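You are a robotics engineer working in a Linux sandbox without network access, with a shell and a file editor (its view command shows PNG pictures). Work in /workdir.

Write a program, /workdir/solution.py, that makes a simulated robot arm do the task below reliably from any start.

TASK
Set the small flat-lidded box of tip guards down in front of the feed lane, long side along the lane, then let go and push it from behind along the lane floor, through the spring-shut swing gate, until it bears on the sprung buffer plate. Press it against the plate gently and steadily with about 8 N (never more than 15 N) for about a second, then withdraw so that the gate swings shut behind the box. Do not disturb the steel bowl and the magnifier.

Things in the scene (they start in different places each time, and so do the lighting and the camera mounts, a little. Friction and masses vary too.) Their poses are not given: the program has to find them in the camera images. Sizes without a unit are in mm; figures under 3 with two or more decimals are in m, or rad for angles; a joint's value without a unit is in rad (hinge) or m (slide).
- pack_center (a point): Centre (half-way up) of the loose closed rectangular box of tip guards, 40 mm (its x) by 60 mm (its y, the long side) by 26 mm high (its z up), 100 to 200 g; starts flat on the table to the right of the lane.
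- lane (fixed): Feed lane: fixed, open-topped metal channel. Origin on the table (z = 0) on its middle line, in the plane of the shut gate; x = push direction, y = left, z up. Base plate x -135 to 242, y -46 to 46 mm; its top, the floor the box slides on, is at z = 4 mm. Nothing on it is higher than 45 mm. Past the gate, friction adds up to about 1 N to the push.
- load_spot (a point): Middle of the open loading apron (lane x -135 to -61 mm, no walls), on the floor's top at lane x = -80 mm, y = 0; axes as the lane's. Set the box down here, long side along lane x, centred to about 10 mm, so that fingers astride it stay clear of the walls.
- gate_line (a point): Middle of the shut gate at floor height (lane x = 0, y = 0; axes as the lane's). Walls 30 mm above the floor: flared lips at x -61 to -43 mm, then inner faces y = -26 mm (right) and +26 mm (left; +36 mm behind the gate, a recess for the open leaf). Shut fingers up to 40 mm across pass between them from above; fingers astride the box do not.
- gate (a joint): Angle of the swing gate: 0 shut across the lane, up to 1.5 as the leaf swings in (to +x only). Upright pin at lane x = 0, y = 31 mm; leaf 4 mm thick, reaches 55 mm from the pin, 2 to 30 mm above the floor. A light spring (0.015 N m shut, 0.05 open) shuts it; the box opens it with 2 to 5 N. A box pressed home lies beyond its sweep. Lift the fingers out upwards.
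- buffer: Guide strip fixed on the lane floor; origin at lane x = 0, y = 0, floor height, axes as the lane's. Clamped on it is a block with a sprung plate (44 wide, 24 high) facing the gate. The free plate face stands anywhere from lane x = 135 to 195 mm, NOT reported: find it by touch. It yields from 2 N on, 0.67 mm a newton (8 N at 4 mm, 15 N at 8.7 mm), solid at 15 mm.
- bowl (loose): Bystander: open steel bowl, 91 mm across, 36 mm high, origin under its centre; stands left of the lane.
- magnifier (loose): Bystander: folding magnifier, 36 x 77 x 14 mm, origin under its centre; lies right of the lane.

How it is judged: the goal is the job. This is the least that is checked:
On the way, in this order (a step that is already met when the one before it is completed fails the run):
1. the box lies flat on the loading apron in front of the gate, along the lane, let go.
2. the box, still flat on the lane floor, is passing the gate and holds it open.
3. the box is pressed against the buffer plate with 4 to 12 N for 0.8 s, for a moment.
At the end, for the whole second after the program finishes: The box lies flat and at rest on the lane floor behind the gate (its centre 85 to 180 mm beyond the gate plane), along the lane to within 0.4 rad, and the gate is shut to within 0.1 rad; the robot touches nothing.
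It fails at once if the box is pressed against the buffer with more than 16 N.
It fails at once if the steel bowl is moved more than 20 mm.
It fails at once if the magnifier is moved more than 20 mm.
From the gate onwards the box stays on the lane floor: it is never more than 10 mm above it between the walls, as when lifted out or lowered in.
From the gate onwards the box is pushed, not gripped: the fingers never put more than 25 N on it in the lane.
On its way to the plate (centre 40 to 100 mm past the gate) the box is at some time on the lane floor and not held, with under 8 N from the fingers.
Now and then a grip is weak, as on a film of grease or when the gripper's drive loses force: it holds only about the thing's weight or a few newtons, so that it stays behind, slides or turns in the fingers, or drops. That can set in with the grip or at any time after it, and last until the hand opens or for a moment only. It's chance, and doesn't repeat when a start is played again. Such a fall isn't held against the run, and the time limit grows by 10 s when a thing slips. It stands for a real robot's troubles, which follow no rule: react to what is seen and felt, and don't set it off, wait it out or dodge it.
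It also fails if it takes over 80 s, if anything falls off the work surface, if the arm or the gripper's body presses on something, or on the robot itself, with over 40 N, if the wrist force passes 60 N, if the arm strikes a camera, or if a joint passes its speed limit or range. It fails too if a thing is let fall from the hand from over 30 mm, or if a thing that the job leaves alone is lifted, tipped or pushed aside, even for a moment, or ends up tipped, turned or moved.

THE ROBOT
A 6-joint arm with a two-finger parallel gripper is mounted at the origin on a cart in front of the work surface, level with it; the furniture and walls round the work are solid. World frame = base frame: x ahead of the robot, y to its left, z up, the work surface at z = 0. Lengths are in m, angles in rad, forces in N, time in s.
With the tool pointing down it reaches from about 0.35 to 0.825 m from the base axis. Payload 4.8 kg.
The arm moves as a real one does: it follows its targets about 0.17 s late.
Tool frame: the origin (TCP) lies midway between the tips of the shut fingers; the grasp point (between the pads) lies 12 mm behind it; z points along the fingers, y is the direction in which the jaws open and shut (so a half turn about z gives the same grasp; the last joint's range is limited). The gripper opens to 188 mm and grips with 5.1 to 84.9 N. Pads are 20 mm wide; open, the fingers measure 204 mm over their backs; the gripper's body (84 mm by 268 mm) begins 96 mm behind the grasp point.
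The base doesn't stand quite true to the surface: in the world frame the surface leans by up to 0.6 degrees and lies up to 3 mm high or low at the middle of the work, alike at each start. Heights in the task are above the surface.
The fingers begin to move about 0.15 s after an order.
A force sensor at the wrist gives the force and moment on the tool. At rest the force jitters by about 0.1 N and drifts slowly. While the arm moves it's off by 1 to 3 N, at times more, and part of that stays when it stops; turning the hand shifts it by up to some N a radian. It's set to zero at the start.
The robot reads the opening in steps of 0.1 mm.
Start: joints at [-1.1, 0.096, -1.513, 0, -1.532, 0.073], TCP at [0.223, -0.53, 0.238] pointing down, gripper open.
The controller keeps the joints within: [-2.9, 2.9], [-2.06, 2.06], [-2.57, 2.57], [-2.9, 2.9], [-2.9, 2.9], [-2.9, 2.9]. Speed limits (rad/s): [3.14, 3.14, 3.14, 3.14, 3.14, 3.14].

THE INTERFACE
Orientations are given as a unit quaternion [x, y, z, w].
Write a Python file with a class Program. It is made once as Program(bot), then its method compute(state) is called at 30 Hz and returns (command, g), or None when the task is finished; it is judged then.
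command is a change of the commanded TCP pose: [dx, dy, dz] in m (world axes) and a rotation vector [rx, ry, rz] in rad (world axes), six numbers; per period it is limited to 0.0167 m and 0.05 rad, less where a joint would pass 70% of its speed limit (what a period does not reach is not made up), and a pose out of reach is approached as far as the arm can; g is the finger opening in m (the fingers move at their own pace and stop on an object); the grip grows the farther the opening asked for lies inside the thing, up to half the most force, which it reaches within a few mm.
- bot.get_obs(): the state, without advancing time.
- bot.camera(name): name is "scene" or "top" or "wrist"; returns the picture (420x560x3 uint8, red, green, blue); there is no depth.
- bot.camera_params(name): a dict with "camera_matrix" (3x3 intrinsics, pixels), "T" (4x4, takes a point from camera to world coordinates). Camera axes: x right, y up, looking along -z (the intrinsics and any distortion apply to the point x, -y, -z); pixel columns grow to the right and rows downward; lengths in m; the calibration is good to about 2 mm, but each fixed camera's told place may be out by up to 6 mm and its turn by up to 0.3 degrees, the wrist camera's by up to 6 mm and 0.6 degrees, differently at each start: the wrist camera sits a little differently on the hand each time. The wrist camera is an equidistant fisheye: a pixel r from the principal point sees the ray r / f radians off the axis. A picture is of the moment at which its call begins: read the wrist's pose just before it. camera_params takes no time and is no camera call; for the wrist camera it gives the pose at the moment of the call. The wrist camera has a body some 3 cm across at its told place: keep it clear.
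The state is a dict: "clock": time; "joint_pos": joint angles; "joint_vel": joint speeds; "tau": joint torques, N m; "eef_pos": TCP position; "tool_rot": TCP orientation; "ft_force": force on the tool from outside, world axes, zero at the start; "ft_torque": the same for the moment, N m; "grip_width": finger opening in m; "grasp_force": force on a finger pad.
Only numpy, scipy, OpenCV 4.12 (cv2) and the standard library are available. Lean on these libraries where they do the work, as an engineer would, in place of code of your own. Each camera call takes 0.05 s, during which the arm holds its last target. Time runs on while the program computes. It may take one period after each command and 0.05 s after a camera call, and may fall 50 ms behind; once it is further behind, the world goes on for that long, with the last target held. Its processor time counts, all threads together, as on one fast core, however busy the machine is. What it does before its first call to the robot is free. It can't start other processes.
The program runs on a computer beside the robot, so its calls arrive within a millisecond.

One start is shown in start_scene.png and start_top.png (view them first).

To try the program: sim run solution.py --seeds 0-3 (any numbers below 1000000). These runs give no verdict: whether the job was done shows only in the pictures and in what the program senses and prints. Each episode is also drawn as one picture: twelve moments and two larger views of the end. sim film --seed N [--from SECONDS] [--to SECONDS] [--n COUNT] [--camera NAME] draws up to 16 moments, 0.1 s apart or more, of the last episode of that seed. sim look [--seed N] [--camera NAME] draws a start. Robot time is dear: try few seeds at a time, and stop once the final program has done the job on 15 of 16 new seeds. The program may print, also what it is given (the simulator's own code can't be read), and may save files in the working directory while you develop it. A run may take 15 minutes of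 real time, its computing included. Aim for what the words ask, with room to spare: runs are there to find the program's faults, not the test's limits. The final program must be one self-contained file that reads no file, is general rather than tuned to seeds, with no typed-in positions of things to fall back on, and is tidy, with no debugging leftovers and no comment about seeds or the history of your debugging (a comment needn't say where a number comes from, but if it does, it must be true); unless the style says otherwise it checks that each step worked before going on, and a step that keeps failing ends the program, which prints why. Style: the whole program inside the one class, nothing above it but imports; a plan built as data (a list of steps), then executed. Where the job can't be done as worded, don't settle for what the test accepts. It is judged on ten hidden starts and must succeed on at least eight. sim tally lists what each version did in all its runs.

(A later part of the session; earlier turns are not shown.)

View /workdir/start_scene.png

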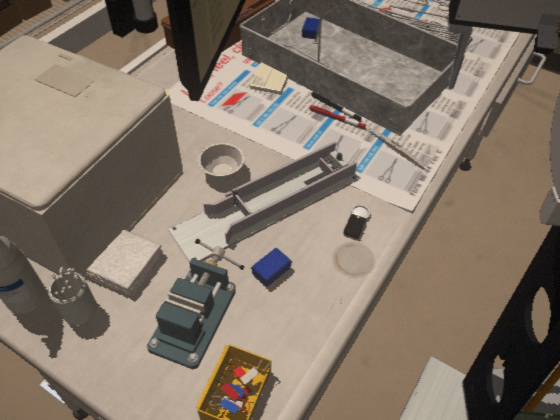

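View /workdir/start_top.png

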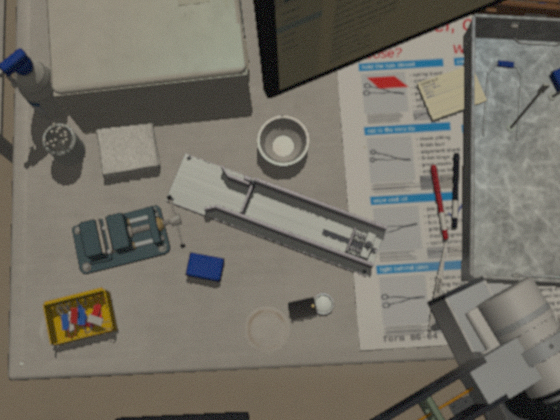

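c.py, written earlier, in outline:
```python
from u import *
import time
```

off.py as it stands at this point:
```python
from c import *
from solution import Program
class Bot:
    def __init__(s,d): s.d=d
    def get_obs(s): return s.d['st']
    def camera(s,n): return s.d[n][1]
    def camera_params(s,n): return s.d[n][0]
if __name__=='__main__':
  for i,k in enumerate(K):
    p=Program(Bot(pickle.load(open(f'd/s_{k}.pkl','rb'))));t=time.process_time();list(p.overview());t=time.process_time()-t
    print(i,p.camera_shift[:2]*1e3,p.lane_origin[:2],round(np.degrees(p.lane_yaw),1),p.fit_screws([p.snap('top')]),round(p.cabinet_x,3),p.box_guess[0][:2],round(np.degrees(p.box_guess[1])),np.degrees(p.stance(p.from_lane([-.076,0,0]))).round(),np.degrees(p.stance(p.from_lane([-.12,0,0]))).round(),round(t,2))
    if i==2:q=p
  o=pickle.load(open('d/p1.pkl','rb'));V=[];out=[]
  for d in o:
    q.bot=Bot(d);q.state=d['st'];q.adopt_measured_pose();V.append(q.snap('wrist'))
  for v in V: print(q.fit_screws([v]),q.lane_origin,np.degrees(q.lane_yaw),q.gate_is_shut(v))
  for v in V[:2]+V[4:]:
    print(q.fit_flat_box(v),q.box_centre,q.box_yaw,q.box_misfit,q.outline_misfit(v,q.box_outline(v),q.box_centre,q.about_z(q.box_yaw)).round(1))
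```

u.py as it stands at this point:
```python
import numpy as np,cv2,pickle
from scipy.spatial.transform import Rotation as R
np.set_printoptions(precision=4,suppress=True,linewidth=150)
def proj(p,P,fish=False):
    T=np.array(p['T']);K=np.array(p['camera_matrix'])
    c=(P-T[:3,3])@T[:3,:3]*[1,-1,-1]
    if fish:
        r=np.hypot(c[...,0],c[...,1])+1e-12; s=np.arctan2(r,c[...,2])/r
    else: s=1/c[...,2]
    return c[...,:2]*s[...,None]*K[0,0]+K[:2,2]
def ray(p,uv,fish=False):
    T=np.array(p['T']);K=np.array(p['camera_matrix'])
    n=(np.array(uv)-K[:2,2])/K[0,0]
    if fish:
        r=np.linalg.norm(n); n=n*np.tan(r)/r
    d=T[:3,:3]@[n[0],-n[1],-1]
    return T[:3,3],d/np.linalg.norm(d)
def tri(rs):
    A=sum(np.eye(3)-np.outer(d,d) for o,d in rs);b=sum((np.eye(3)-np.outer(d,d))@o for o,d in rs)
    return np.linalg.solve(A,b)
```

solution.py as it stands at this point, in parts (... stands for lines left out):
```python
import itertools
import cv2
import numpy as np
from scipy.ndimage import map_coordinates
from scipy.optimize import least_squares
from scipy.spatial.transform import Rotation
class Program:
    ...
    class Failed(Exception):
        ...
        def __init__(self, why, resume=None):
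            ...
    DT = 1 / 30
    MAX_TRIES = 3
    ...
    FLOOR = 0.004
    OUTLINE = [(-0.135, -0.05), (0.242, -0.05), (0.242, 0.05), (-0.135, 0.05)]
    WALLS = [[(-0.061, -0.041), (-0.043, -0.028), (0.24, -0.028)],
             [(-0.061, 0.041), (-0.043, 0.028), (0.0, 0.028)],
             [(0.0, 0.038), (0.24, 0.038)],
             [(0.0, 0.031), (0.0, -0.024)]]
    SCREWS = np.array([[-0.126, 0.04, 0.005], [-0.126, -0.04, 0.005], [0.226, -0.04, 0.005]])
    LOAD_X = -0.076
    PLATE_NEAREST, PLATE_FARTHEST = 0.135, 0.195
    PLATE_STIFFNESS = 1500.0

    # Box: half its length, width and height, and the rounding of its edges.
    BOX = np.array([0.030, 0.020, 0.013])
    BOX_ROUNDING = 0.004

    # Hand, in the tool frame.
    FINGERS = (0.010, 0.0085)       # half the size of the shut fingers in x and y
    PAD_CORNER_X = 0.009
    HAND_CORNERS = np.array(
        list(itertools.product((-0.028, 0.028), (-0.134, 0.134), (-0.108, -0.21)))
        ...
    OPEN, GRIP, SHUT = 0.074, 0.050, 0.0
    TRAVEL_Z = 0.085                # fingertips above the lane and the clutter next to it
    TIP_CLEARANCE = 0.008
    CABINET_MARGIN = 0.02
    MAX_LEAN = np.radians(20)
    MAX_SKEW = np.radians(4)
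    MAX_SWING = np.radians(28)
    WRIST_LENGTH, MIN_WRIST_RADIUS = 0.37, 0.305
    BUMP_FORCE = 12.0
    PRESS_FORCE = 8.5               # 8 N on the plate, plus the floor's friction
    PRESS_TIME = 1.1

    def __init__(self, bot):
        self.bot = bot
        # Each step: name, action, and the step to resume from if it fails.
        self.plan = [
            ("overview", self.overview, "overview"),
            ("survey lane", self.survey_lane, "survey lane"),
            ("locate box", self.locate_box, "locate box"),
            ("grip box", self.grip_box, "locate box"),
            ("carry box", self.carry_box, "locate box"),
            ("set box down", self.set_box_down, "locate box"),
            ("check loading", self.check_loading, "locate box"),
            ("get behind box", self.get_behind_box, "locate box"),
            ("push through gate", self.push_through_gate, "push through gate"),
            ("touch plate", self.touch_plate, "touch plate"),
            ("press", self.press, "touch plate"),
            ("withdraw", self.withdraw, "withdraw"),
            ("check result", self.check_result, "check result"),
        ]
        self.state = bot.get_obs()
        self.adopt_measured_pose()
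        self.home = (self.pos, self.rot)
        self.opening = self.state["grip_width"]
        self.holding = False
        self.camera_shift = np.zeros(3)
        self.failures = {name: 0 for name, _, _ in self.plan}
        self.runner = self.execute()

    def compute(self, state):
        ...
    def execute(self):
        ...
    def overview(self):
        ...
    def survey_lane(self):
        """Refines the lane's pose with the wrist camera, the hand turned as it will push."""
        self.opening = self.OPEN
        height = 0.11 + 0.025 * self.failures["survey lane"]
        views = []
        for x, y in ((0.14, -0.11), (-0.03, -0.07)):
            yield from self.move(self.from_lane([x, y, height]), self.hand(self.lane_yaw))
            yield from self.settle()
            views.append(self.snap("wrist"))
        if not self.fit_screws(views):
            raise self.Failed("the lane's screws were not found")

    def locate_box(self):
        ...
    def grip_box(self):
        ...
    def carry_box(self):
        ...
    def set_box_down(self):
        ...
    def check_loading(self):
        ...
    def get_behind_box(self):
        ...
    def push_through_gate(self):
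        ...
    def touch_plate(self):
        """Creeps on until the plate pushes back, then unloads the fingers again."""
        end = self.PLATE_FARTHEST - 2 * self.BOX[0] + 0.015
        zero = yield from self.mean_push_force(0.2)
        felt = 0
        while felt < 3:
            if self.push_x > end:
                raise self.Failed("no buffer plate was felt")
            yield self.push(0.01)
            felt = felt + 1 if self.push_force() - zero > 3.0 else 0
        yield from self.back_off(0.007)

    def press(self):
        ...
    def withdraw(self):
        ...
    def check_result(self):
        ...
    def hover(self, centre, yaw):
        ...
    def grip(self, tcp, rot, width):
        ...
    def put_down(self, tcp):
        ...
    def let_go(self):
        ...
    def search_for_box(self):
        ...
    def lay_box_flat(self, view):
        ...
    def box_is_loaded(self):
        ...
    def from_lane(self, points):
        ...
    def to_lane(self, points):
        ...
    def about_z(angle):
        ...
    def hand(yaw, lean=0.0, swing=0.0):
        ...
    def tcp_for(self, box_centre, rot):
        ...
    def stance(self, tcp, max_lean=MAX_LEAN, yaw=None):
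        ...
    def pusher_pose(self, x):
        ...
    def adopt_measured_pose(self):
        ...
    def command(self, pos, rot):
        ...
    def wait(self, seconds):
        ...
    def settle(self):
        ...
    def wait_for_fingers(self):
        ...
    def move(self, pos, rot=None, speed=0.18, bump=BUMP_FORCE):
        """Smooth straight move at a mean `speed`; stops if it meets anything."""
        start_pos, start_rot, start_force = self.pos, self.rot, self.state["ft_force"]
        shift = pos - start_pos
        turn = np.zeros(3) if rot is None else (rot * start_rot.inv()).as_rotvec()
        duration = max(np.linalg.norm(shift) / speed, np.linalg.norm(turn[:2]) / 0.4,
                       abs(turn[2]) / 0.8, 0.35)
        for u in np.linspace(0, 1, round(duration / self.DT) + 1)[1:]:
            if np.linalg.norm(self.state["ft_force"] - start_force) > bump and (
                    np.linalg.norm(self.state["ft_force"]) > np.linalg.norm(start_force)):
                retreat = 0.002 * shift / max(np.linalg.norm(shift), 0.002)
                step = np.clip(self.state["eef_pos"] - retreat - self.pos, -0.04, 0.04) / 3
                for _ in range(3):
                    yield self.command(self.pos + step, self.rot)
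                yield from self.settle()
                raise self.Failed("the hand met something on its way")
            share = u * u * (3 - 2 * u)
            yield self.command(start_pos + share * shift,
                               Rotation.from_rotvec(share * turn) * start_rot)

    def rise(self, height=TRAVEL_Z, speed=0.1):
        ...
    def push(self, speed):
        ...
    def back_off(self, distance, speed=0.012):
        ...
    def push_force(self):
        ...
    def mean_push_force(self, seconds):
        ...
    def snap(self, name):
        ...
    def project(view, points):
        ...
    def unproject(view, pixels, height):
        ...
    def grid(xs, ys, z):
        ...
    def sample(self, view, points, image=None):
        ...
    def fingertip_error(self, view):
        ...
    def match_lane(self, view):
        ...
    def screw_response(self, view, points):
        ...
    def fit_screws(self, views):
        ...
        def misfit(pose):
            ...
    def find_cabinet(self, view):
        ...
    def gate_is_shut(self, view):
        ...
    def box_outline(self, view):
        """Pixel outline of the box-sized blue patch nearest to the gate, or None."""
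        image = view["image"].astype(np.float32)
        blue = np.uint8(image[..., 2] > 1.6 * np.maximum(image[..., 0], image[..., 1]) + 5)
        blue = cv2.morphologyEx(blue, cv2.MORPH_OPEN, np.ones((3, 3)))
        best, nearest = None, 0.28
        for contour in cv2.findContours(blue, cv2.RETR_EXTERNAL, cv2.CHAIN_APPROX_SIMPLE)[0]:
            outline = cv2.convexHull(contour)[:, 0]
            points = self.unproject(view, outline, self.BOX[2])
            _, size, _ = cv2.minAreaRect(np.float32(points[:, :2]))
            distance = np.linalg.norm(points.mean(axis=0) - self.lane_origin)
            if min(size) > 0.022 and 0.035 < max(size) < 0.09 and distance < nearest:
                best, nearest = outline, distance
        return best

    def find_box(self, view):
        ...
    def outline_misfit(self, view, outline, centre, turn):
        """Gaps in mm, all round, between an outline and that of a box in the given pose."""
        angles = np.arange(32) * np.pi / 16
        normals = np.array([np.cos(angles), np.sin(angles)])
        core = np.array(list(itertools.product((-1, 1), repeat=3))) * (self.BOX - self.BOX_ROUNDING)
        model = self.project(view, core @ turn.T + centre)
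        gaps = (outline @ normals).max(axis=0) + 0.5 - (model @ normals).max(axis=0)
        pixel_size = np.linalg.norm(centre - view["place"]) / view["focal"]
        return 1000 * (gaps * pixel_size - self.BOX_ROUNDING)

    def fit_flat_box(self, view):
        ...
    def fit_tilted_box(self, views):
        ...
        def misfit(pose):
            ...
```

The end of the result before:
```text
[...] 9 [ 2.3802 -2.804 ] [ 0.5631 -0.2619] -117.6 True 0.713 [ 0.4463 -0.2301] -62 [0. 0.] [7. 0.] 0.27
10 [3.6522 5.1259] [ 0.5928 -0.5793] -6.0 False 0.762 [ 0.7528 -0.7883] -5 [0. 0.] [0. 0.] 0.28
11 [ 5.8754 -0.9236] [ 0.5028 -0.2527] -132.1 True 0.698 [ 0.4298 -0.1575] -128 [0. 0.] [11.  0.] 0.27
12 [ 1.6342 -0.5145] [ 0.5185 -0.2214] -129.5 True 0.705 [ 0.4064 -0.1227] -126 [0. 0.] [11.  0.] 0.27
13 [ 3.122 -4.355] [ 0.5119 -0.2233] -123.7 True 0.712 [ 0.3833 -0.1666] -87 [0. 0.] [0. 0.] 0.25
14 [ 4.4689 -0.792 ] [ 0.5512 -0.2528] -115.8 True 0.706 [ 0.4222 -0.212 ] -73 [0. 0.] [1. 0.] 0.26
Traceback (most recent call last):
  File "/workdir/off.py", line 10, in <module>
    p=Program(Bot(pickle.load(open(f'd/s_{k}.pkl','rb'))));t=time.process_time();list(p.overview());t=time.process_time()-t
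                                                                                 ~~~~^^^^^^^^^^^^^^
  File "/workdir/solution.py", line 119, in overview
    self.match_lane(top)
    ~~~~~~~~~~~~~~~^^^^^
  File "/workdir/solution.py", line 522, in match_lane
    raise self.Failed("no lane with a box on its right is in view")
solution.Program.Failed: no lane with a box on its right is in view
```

```bash
cd /workdir; python3 -c "
from c import *
for i,k in enumerate(K):
  im=pickle.load(open(f'd/s_{k}.pkl','rb'))['top'][1];a=cv2.blur(im.astype('f4'),(9,9))[130:330,170:330]
  b=(a[...,2]-a[...,:2].max(2))/(a[...,2]+15);j=np.unravel_index(b.argmax(),b.shape);print(i,a[j].round(),b.max().round(2),np.percentile(b,90).round(2))
im=pickle.load(open('d/p1.pkl','rb'))[1]['wrist'][1];print(im[186:200,281],im[230,290],im[260,338],im[262:272,299])
"
```

```text
0 [ 33.  55. 108.] 0.43 -0.07
1 [ 32.  53. 101.] 0.42 -0.11
2 [ 31.  52. 104.] 0.43 -0.07
3 [ 35.  58. 117.] 0.45 -0.04
4 [ 34.  59. 120.] 0.45 0.05
5 [ 35.  59. 117.] 0.44 0.06
6 [ 47.  60. 110.] 0.4 0.03
7 [ 28.  49. 102.] 0.45 0.03
8 [ 36.  60. 116.] 0.43 0.09
9 [ 34.  58. 117.] 0.45 0.02
10 [ 53.  67. 115.] 0.37 -0.07
11 [ 30.  51. 103.] 0.44 -0.06
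12 [ 32.  56. 115.] 0.45 0.02
13 [ 47.  63. 112.] 0.39 -0.05
14 [ 35.  57. 113.] 0.44 -0.05
15 [ 56.  71. 122.] 0.37 0.03
16 [ 35.  58. 116.] 0.44 -0.02
17 [44. 56. 93.] 0.35 -0.1
18 [ 32.  52. 103.] 0.43 -0.06
19 [ 49.  62. 107.] 0.37 -0.03
[[165 155 130]
 [171 157 134]
 [182 167 142]
 [114 105  87]
 [ 59  57  50]
 [ 21  24  37]
 [  0   8  30]
 [  1   9  20]
 [  7  14  35]
 [  6  22  57]
 [  8  28  70]
 [ 14  35  88]
 [ 17  40  96]
 [ 17  43 106]] [17 26 60] [21 30 31] [[ 12  25  58]
 [ 13  21  57]
 [ 11  23  56]
 [ 10  23  51]
 [ 17  39  96]
 [ 16  45 116]
 [  1  32 113]
 [ 50  51  79]
 [151 139 111]
 [177 166 140]]
```

```bash
cd /workdir; python3 - <<'E'
s=open('solution.py').read()
a=s.index('        image = view["image"].astype(np.float32)');b=s.index('        best, nearest')
s=s[:a]+'''        red, green, blue = cv2.split(view["image"].astype(np.float32))
        excess = blue - np.maximum(red, green)
        mask = np.uint8((excess > 0.25 * (blue + 15)) & (excess > green - red))
        mask = cv2.morphologyEx(mask, cv2.MORPH_OPEN, np.ones((3, 3)))
'''+s[b:].replace('findContours(blue','findContours(mask')
open('solution.py','w').write(s)
E
python3 off.py
cat > dbg.py <<'E'

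import pickle
_P=Program
class Program(_P):
    def __init__(s,bot):
        super().__init__(bot); s.log=[]; s.views=[]; s.cur=''
        s.key=int(abs(bot.camera_params('top')['T'][0][3])*1e7)
        np.set_printoptions(precision=1,suppress=True,linewidth=200)
        def wrap(n,a):
            def f():
                s.cur=n; r=yield from a()
                if n in('overview','survey lane'): print(s.key,n,s.lane_origin[:2]*1e3,round(np.degrees(s.lane_yaw),1),s.camera_shift[:2]*1e3,round(s.cabinet_x,3))
                if n in('locate box','check loading'): print(n,round(s.state['clock'],1),s.to_lane(s.box_centre)[:2]*1e3,round(np.degrees(s.box_yaw-s.lane_yaw),1),'fit',round(s.box_misfit,2),'lean',round(np.degrees(getattr(s,'lean',0))))
                return r
            return f
        s.plan=[(n,wrap(n,a),r) for n,a,r in s.plan]
    def snap(s,n):
        v=super().snap(n); s.views.append((s.cur,{k:x for k,x in v.items() if k!='log_grey'})); return v
    def dump(s): pickle.dump((s.log,s.views,s.lane_origin,s.lane_yaw),open(f'/workdir/d/r_{s.key}.pkl','wb'))
    def compute(s,st):
        r=super().compute(st); s.log.append((s.cur,st,s.pos))
        if r is None or len(s.log)%300==0: s.dump()
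        return r
E
cat solution.py dbg.py > dev.py
```

```text
0 [ 5.1796 -1.5923] [ 0.5631 -0.2604] -126.6 True 0.713 [ 0.4384 -0.1869] -73 [12.  0.] [20.  9.] 0.26
1 [3.6524 4.4183] [ 0.5274 -0.2148] -114.0 False 0.702 [ 0.4052 -0.1535] -91 [0. 0.] [0. 0.] 0.23
2 [ 5.8639 -0.207 ] [ 0.5243 -0.2618] -131.2 True 0.714 [ 0.4186 -0.191 ] -132 [0. 0.] [13.  0.] 0.24
3 [ 1.6461 -1.2455] [ 0.5088 -0.272 ] -121.4 True 0.709 [ 0.4021 -0.1782] -114 [0. 0.] [0. 0.] 0.25
4 [-1.2036  1.9666] [ 0.5527 -0.2504] -131.5 True 0.701 [ 0.4365 -0.1678] -124 [20.  2.] [20. 20.] 0.24
5 [-2.5509 -0.815 ] [ 0.5054 -0.2488] -115.6 True 0.704 [ 0.4019 -0.1687] -105 [0. 0.] [0. 0.] 0.24
6 [ 3.0599 -2.8444] [ 0.5364 -0.2626] -125.4 True 0.708 [ 0.4028 -0.2249] -107 [0. 0.] [12.  0.] 0.24
7 [2.3014 0.9287] [ 0.5432 -0.2269] -128.2 True 0.708 [ 0.4537 -0.1458] -79 [5. 0.] [20.  3.] 0.24
8 [4.413  1.4144] [ 0.5226 -0.2243] -117.5 True 0.705 [ 0.3795 -0.1933] -96 [0. 0.] [0. 0.] 0.24
9 [ 2.3802 -2.804 ] [ 0.5631 -0.2619] -117.6 True 0.713 [ 0.4464 -0.2301] -62 [0. 0.] [7. 0.] 0.24
10 [3.6522 5.1259] [ 0.5602 -0.2669] -130.0 True 0.71 [ 0.4377 -0.1744] -79 [18.  0.] [20. 16.] 0.24
11 [ 5.8754 -0.9236] [ 0.5028 -0.2527] -132.1 True 0.698 [ 0.4298 -0.1578] -128 [0. 0.] [11.  0.] 0.23
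12 [ 1.6342 -0.5145] [ 0.5185 -0.2214] -129.5 True 0.705 [ 0.4066 -0.1227] -126 [0. 0.] [11.  0.] 0.22
13 [ 3.122 -4.355] [ 0.5119 -0.2233] -123.7 True 0.712 [ 0.3829 -0.1666] -89 [0. 0.] [0. 0.] 0.23
14 [ 4.4689 -0.792 ] [ 0.5512 -0.2528] -115.8 True 0.706 [ 0.4224 -0.2121] -73 [0. 0.] [1. 0.] 0.23
15 [2.9341 4.4836] [ 0.544  -0.2292] -131.8 True 0.705 [ 0.4217 -0.1358] -113 [14.  0.] [20. 14.] 0.23
16 [ 6.5795 -0.2652] [ 0.5344 -0.2605] -125.9 True 0.705 [ 0.3958 -0.181 ] -74 [0. 0.] [14.  0.] 0.22
17 [-0.4634 -1.033 ] [ 0.5477 -0.2691] -125.8 True 0.702 [ 0.4415 -0.1736] -91 [8. 0.] [20.  4.] 0.23
18 [ 7.3319 -2.5764] [ 0.5277 -0.2334] -131.3 True 0.708 [ 0.3984 -0.179 ] -98 [0. 0.] [20.  0.] 0.23
19 [2.9778 3.7545] [ 0.5317 -0.2185] -131.6 True 0.71 [ 0.4416 -0.1282] -101 [1. 0.] [20.  2.] 0.23
True [ 0.5193 -0.2643  0.    ] -130.61533681265232 True
True [ 0.5193 -0.2637  0.    ] -130.77185008990548 True
True [ 0.519  -0.2651  0.    ] -131.02957554728127 True
True [ 0.5176 -0.2659  0.    ] -131.14232954226196 True
False [ 0.5176 -0.2659  0.    ] -131.14232954226196 True
True [ 0.4133 -0.1932  0.013 ] -2.287506657459468 0.9255940178499834 [-0.7 -0.8 -0.9 -0.8 -1.3 -1.1 -1.1 -1.1 -1.2 -0.9 -0.7 -0.6 -0.5 -1.1 -0.9 -0.8 -0.8 -0.1  0.1 -0.2 -0.9 -1.1 -1.3 -1.6 -1.9 -1.4 -0.9 -0.5 -0.3
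 -0.4  0.  -0.3]
True [ 0.4137 -0.1925  0.013 ] -2.2748814972439355 1.2392606144436897 [-1.1 -0.9 -0.8 -0.7 -1.5 -1.6 -1.7 -1.6 -1.6 -1.4 -1.2 -0.9 -1.5 -1.2 -1.  -0.9 -0.9 -0.4 -0.4 -0.4 -0.6 -1.1 -1.7 -2.3 -2.3 -1.8 -1.3 -0.6 -0.8
 -0.8 -0.3 -0.6]
True [ 0.4115 -0.1927  0.013 ] -2.298642898710359 1.1563411053046135 [-1.4 -0.9 -0.6 -0.8 -1.  -1.3 -1.6 -2.1 -2.5 -0.4 -0.9 -1.  -0.8 -0.5 -0.3 -0.3 -0.4 -0.8 -1.  -2.  -1.7 -1.5 -1.3 -1.3 -1.3  0.2 -0.4 -0.8 -1.2
 -1.  -0.2 -0.8]
```

```bash
cd /workdir; sed -i 's/max(axis=0) + 0.5 - /max(axis=0) + 1.0 - /; s/BOX_ROUNDING = 0.004/BOX_ROUNDING = 0.005/' solution.py; cat solution.py dbg.py > dev.py; sim run dev.py --seeds 2; python3 -c "import matplotlib"
```

```text
seed 2: ran (37.02 s, 0.27 s of it while the program computed)
  peaks (forces smoothed over 0.04 s; joint_speed as a share of its limit): {'wrist_N': 8.35, 'joint_speed': 0.21}
  printed:
    2505318 overview [ 524.3 -261.8] -131.2 [ 5.9 -0.2] 0.714
    2505318 survey lane [ 517.5 -265.3] -130.8 [ 5.9 -0.2] 0.714
    locate box 4.9 [  13.5 -126.2] 0.1 fit 0.4 lean 0
    check loading 12.7 [-75.1   0.1] -0.3 fit 0.26 lean 0
    Done: the box is home and the gate is shut.
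seed 2 drawn, picture: /workdir/pics/film_24_2.png
1 run
Traceback (most recent call last):
  File "<string>", line 1, in <module>
    import matplotlib
ModuleNotFoundError: No module named 'matplotlib'
```

```bash
cd /workdir; cat > pl.py <<'E'
from u import *
import sys
out=[]
for k in sys.argv[1:]:
    log,V,o,yaw=pickle.load(open(f'd/r_{k}.pkl','rb'));r=R.from_euler('z',yaw).as_matrix()
    t=np.array([l[1]['clock'] for l in log]);F=np.array([l[1]['ft_force'] for l in log])@r;P=(np.array([l[1]['eef_pos'] for l in log])-o)@r;n=np.array([l[0] for l in log])
    G=np.array([l[1]['grasp_force'] for l in log])
    im=np.full((330,1700,3),255,'u1');X=lambda t:t*1300/max(log[-1][1]['clock'],1);Y=lambda f:230-f*18
    for f in range(-4,13,2): cv2.line(im,(0,Y(f)),(1700,Y(f)),(220,220,220) if f else (0,0,0));cv2.putText(im,str(f),(0,Y(f)),0,.4,0)
    for j,i in enumerate(np.flatnonzero(n[1:]!=n[:-1])+1): cv2.line(im,(int(X(t[i])),0),(int(X(t[i])),330),(200,200,200));cv2.putText(im,n[i],(int(X(t[i])),10+j%2*12),0,.4,0)
    for y,c in((G/10,(0,200,255)),(F[:,1],(0,160,0)),(F[:,2],(255,0,0)),(-F[:,0],(0,0,255))): cv2.polylines(im,[np.int32(np.c_[X(t),Y(y)])],False,c)
    m=np.isin(n,['touch plate','press','withdraw'])
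    if m.any(): cv2.polylines(im,[np.int32(np.c_[np.maximum(1310,1680+(P[m,0]-P[m,0].max())*2e4),Y(-F[m,0])])],False,(0,0,0))
    out.append(im)
cv2.imwrite('m.png',np.vstack(out))
if len(sys.argv)==2:
    I=[v['image'][...,::-1] for c,v in V[2:]];I+=[I[0]*0]*(-len(I)%3);cv2.imwrite('m.png',np.vstack([im[:,:1680]]+[np.hstack(I[i:i+3]) for i in range(0,len(I),3)]))
E
python3 pl.py 2505318
```

View /workdir/m.png

View /workdir/pics/film_24_2.png

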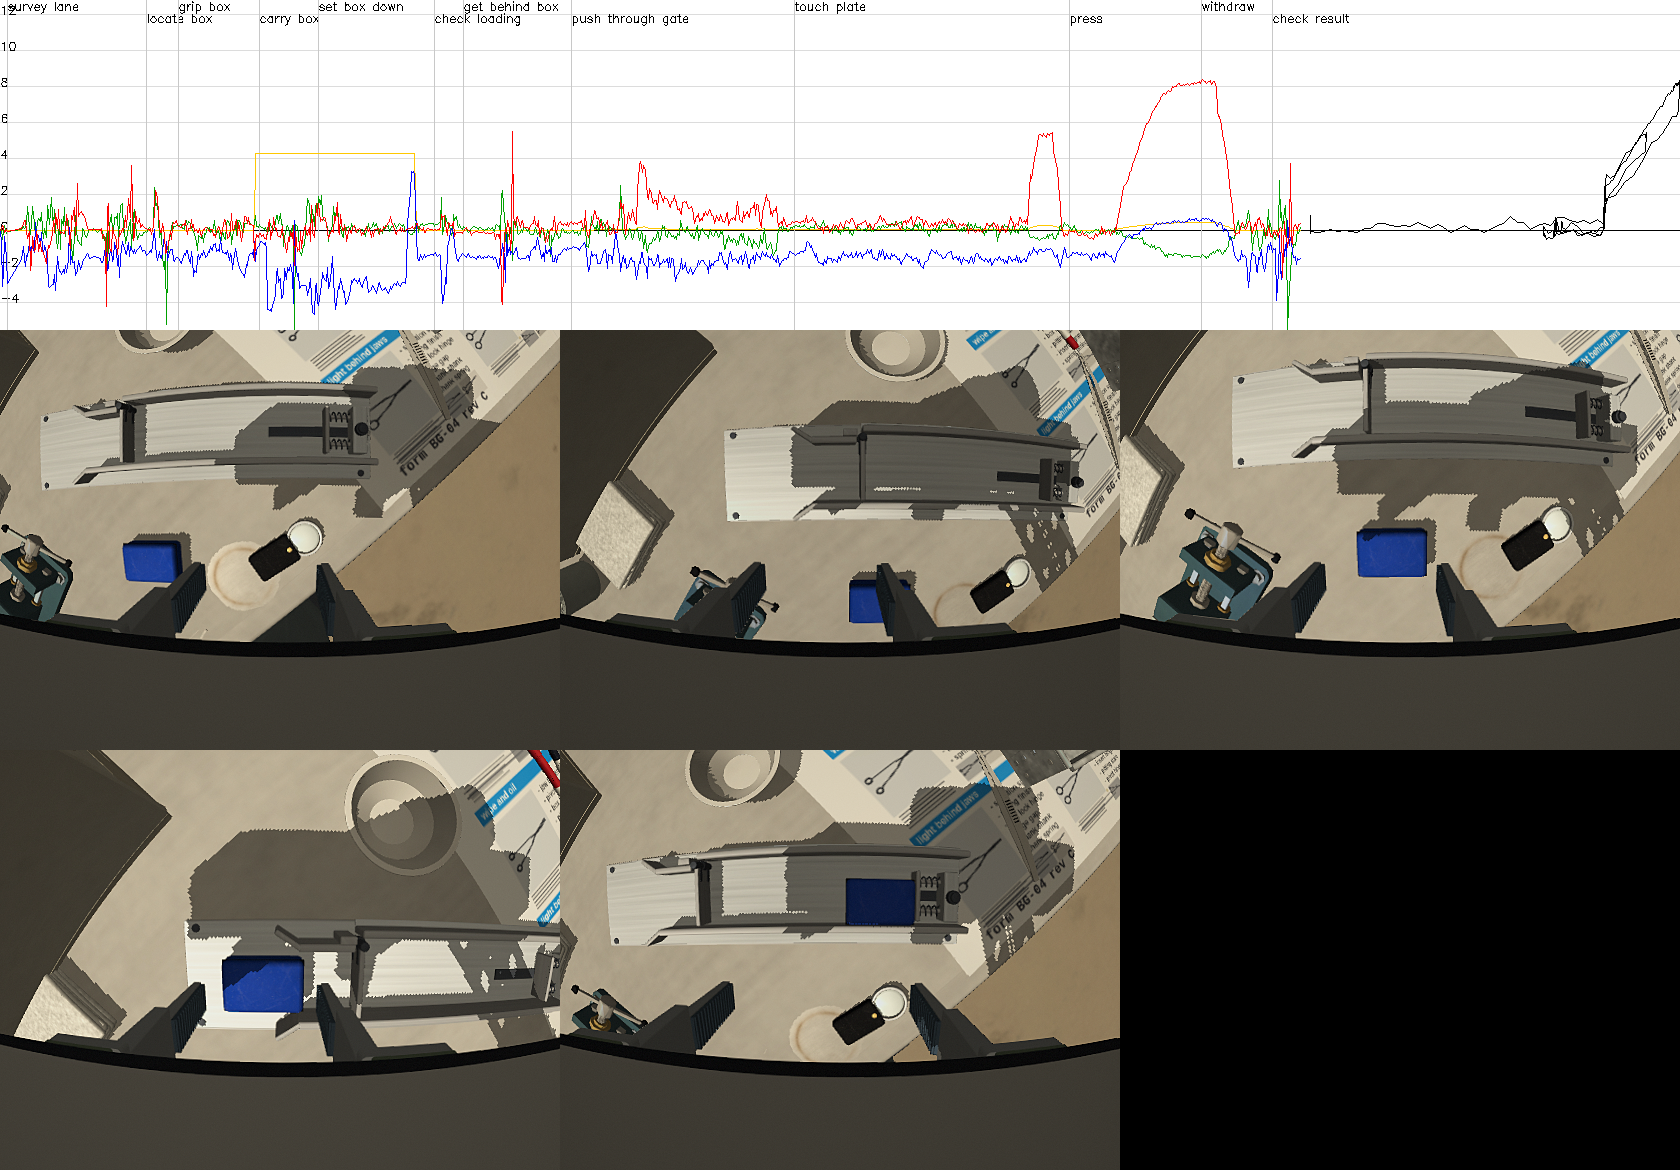

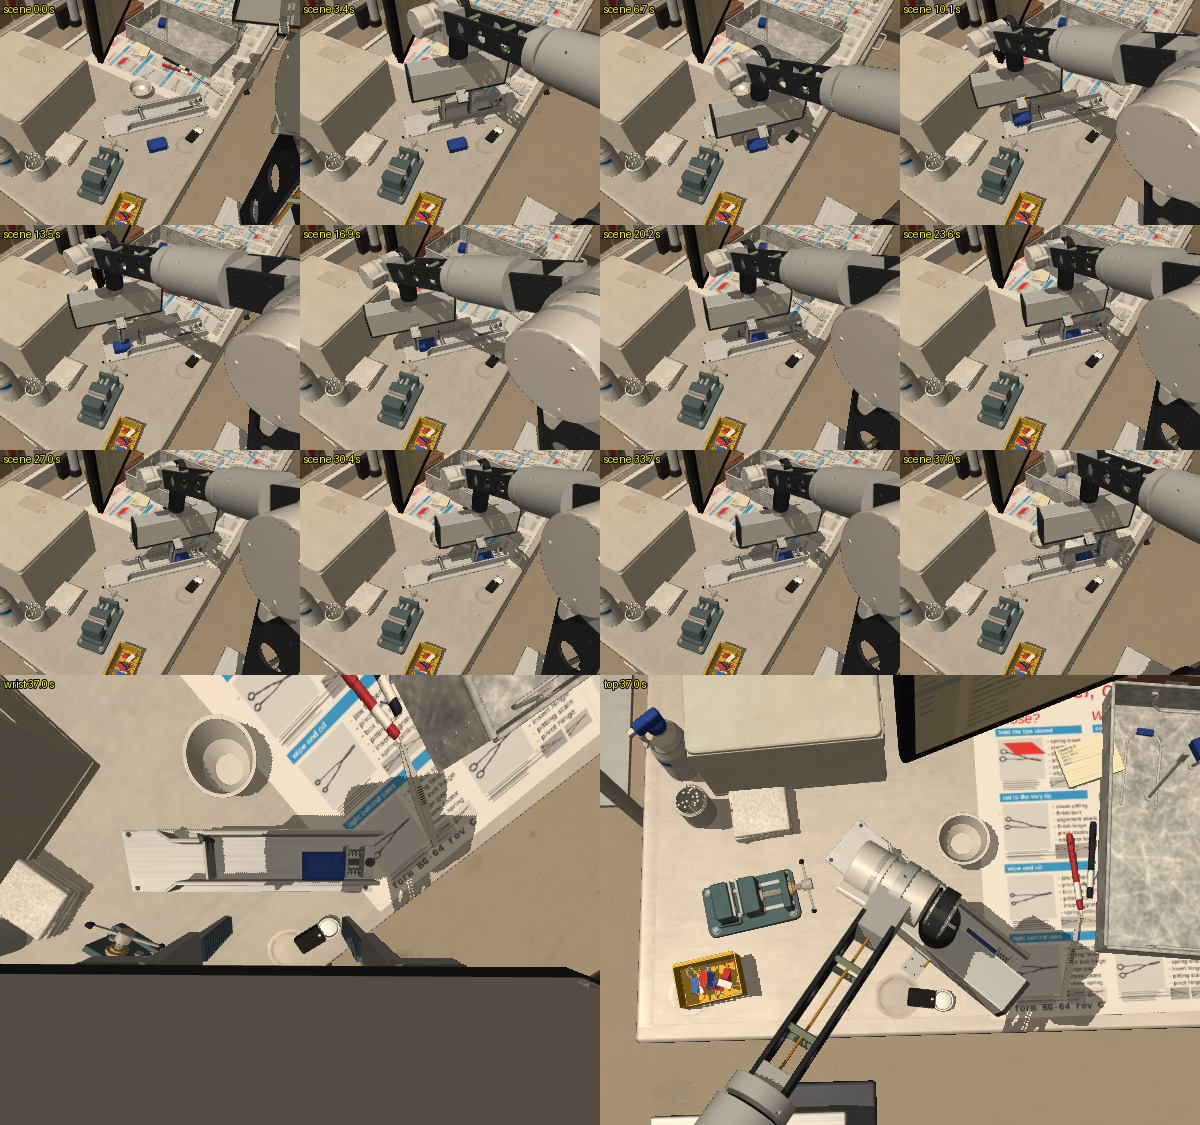

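```bash
cd /workdir; python3 - <<'E'
s=open('solution.py').read()
s=s.replace('''        duration = max(np.linalg.norm(shift) / speed, np.linalg.norm(turn[:2]) / 0.4,
                       abs(turn[2]) / 0.8, 0.35)
''','''        wrist_travel = np.linalg.norm(shift) + self.WRIST_LENGTH * np.linalg.norm(turn[:2])
        duration = max(np.linalg.norm(shift) / speed, abs(turn[2]) / 0.8,
                       np.sqrt(5.8 * wrist_travel / self.ACCELERATION), 0.2)
''').replace("share = u * u * (3 - 2 * u)","share = u ** 3 * (10 - 15 * u + 6 * u * u)")
s=s.replace("    BUMP_FORCE = 12.0\n","    ACCELERATION = 0.9\n    BUMP_FORCE = 12.0\n")
s=s.replace('''        if not self.fit_screws(views):
            raise self.Failed("the lane's screws were not found")
''','''        x_from_above = self.lane_origin[0]
        if not self.fit_screws(views):
            raise self.Failed("the lane's screws were not found")
        self.cabinet_x += self.lane_origin[0] - x_from_above
''').replace("self.push(0.01)","self.push(0.012)")
open('solution.py','w').write(s)
E
cat solution.py dbg.py > dev.py; sim run dev.py --seeds 1,4,15; python3 pl.py 2641892 2663710 2443000
```

View /workdir/m.png

```text
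seed 1: ran (33.3 s, 0.22 s of it while the program computed)
  peaks (forces smoothed over 0.04 s; joint_speed as a share of its limit): {'wrist_N': 8.68, 'joint_speed': 0.32}
  printed:
    2641892 overview [ 527.4 -214.8] -114.0 [3.7 4.4] 0.702
    2641892 survey lane [ 534.  -223.1] -113.0 [3.7 4.4] 0.709
    locate box 5.2 [  -8.2 -140.8] 22.3 fit 0.61 lean 0
    check loading 13.4 [-76.7   0.3] 0.0 fit 0.74 lean 0
    Done: the box is home and the gate is shut.
seed 4: ran (38.08 s, 0.23 s of it while the program computed)
  peaks (forces smoothed over 0.04 s; joint_speed as a share of its limit): {'wrist_N': 8.75, 'joint_speed': 0.27}
  printed:
    2663710 overview [ 552.8 -250.6] -131.5 [-1.2  2. ] 0.701
    2663710 survey lane [ 556.1 -250.8] -130.7 [-1.2  2. ] 0.704
    locate box 5.4 [  13.7 -141. ] 6.6 fit 0.64 lean 0
    check loading 14.1 [-74.8   2.1] 1.2 fit 0.21 lean 20
    Done: the box is home and the gate is shut.
seed 15: ran (35.73 s, 0.22 s of it while the program computed)
  peaks (forces smoothed over 0.04 s; joint_speed as a share of its limit): {'wrist_N': 8.99, 'joint_speed': 0.28}
  printed:
    2443000 overview [ 544.  -229.2] -131.8 [3.6 5.1] 0.705
    2443000 survey lane [ 547.6 -230.9] -131.5 [3.6 5.1] 0.708
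    locate box 5.5 [  13.3 -154.6] 18.2 fit 0.77 lean 0
    check loading 14.1 [-77.5   1.8] 0.1 fit 0.93 lean 14
    Done: the box is home and the gate is shut.
seed 1 drawn, picture: /workdir/pics/film_27_1.png
seed 4 drawn, picture: /workdir/pics/film_27_4.png
seed 15 drawn, picture: /workdir/pics/film_27_15.png
3 run
```

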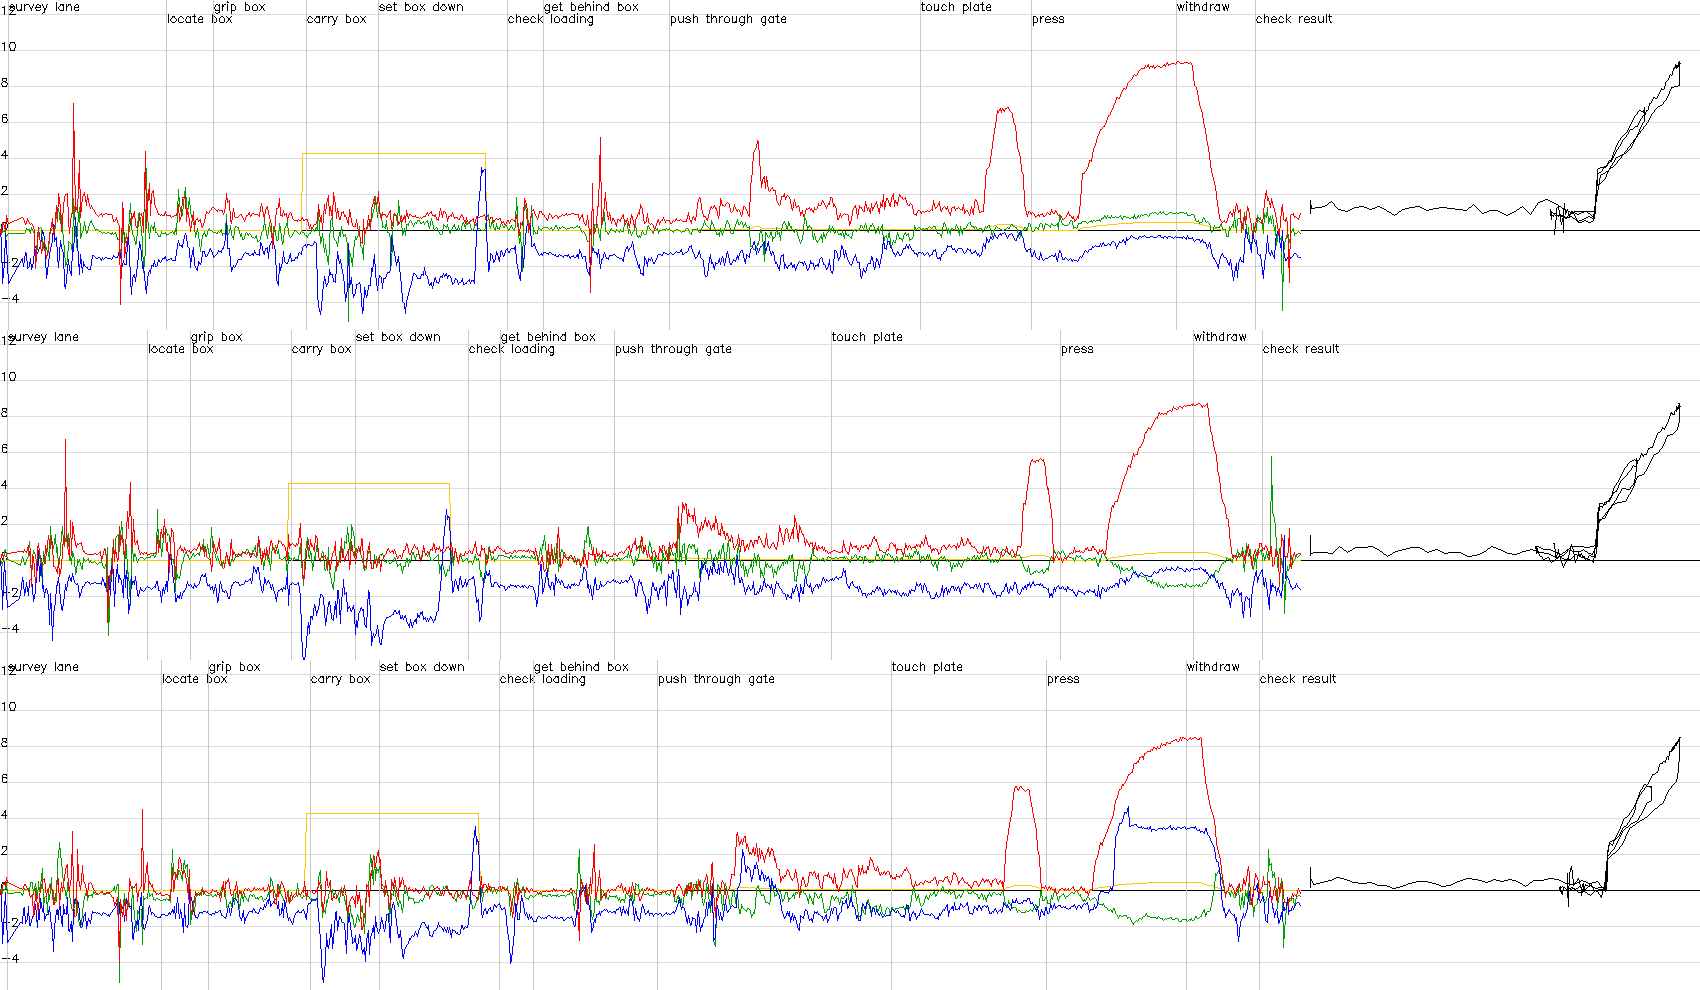

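```bash
cd /workdir; a=$(sim film --seed 1 --from 9.5 --to 18 --n 12 --camera wrist | grep -o '/work.*png'); b=$(sim film --seed 4 --from 11 --to 22 --n 12 --camera wrist| grep -o '/work.*png'); c=$(sim film --seed 15 --from 6.5 --to 19 --n 12 --camera scene| grep -o '/work.*png'); cp $a m.png; cp $b m2.png; cp $c m3.png
python3 -c "
from u import *
for k in (2641892,2663710,2443000):
  log,V,o,yaw=pickle.load(open(f'd/r_{k}.pkl','rb'));r=R.from_euler('z',yaw).as_matrix()
  Q=np.array([l[1]['joint_pos'] for l in log]);print(Q.min(0),Q.max(0))
  for n in('grip box','set box down','touch plate','press'): print(n,min(l[1]['eef_pos'][2] for l in log if l[0]==n),min(l[1]['grip_width'] for l in log if l[0]==n))
  if k==2641892:
    for l in log:
      if 14.9<l[1]['clock']<15.6: print(l[1]['clock'],(l[1]['eef_pos']-o)@r,l[1]['ft_force']@r)
"
```

View /workdir/m.png

View /workdir/m2.png

View /workdir/m3.png

```text
[-1.1005 -0.2031 -2.1571 -0.0057 -1.5286 -0.2658] [-0.1179  0.2822 -1.5194  0.0047 -1.0835  0.2835]
grip box 0.007851192232340654 0.0598
set box down 0.010787386273803297 0.0598
touch plate 0.011828972478644678 0.000416
press 0.010969292101065497 0.000416
14.9167 [-0.1225  0.0004  0.0503] [-1.1741 -0.0843 -1.604 ]
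14.95 [-0.1225  0.0004  0.0501] [-0.5905 -0.2369 -1.6534]
14.9833 [-0.1226  0.0004  0.05  ] [-0.9647 -0.0716 -1.4211]
15.0167 [-0.1225  0.0004  0.0499] [-0.3349  0.0592 -1.4392]
15.05 [-0.1225  0.0003  0.0499] [-0.6216 -0.0069 -1.4393]
15.0833 [-0.1225  0.0002  0.0498] [-0.6278 -0.0063 -1.3491]
15.1167 [-0.1224  0.      0.0498] [-0.4032 -0.1489 -1.4383]
15.15 [-0.1224 -0.      0.0497] [-0.1832  0.0256 -1.4555]
15.1833 [-0.1224 -0.0001  0.0497] [-0.5619 -0.027  -1.5339]
15.2167 [-0.1224 -0.0002  0.0497] [-0.518  -0.1285 -1.5629]
15.25 [-0.1224 -0.0002  0.0497] [-0.4582  0.0043 -1.5635]
15.2833 [-0.1224 -0.0002  0.0496] [-0.6681 -0.0873 -1.569 ]
15.3167 [-0.1223 -0.0002  0.0495] [-0.8348 -0.062  -1.7478]
15.35 [-0.1221 -0.0002  0.0494] [-0.3536  0.3678 -1.2933]
15.3833 [-0.122  -0.0002  0.0491] [-0.3004  0.5244 -1.1311]
15.4167 [-0.122  -0.0003  0.0488] [-0.6504  0.3805 -0.9424]
15.45 [-0.1219 -0.0003  0.0483] [-0.3575 -0.1763 -1.1746]
15.4833 [-0.1219 -0.0001  0.0476] [-0.15    0.0478 -1.0111]
15.5167 [-0.122   0.0004  0.0468] [-0.8804 -0.2983 -0.942 ]
15.55 [-0.1222  0.0012  0.0457] [-0.6987 -0.1374 -0.6618]
15.5833 [-0.1223  0.0018  0.0439] [-0.154  -0.002  -1.2673]
[-1.1005 -0.4313 -2.4116 -0.2938 -1.5286  0.0732] [-0.0768  0.3409 -1.5194  0.0047 -0.74    0.7368]
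grip box 0.00848887442644221 0.0598
set box down 0.011251360812008417 0.0598
touch plate 0.011611164151300282 0.000416
press 0.01182711479163954 0.000416
[-1.1005 -0.4149 -2.3671 -0.3117 -1.5286  0.0732] [-0.0368  0.3201 -1.5194  0.0047 -0.7688  0.8114]
grip box 0.00830621750619005 0.0598
set box down 0.011330929978192805 0.0598
touch plate 0.011803676115163263 0.000416
press 0.011845930765005454 0.000416
```

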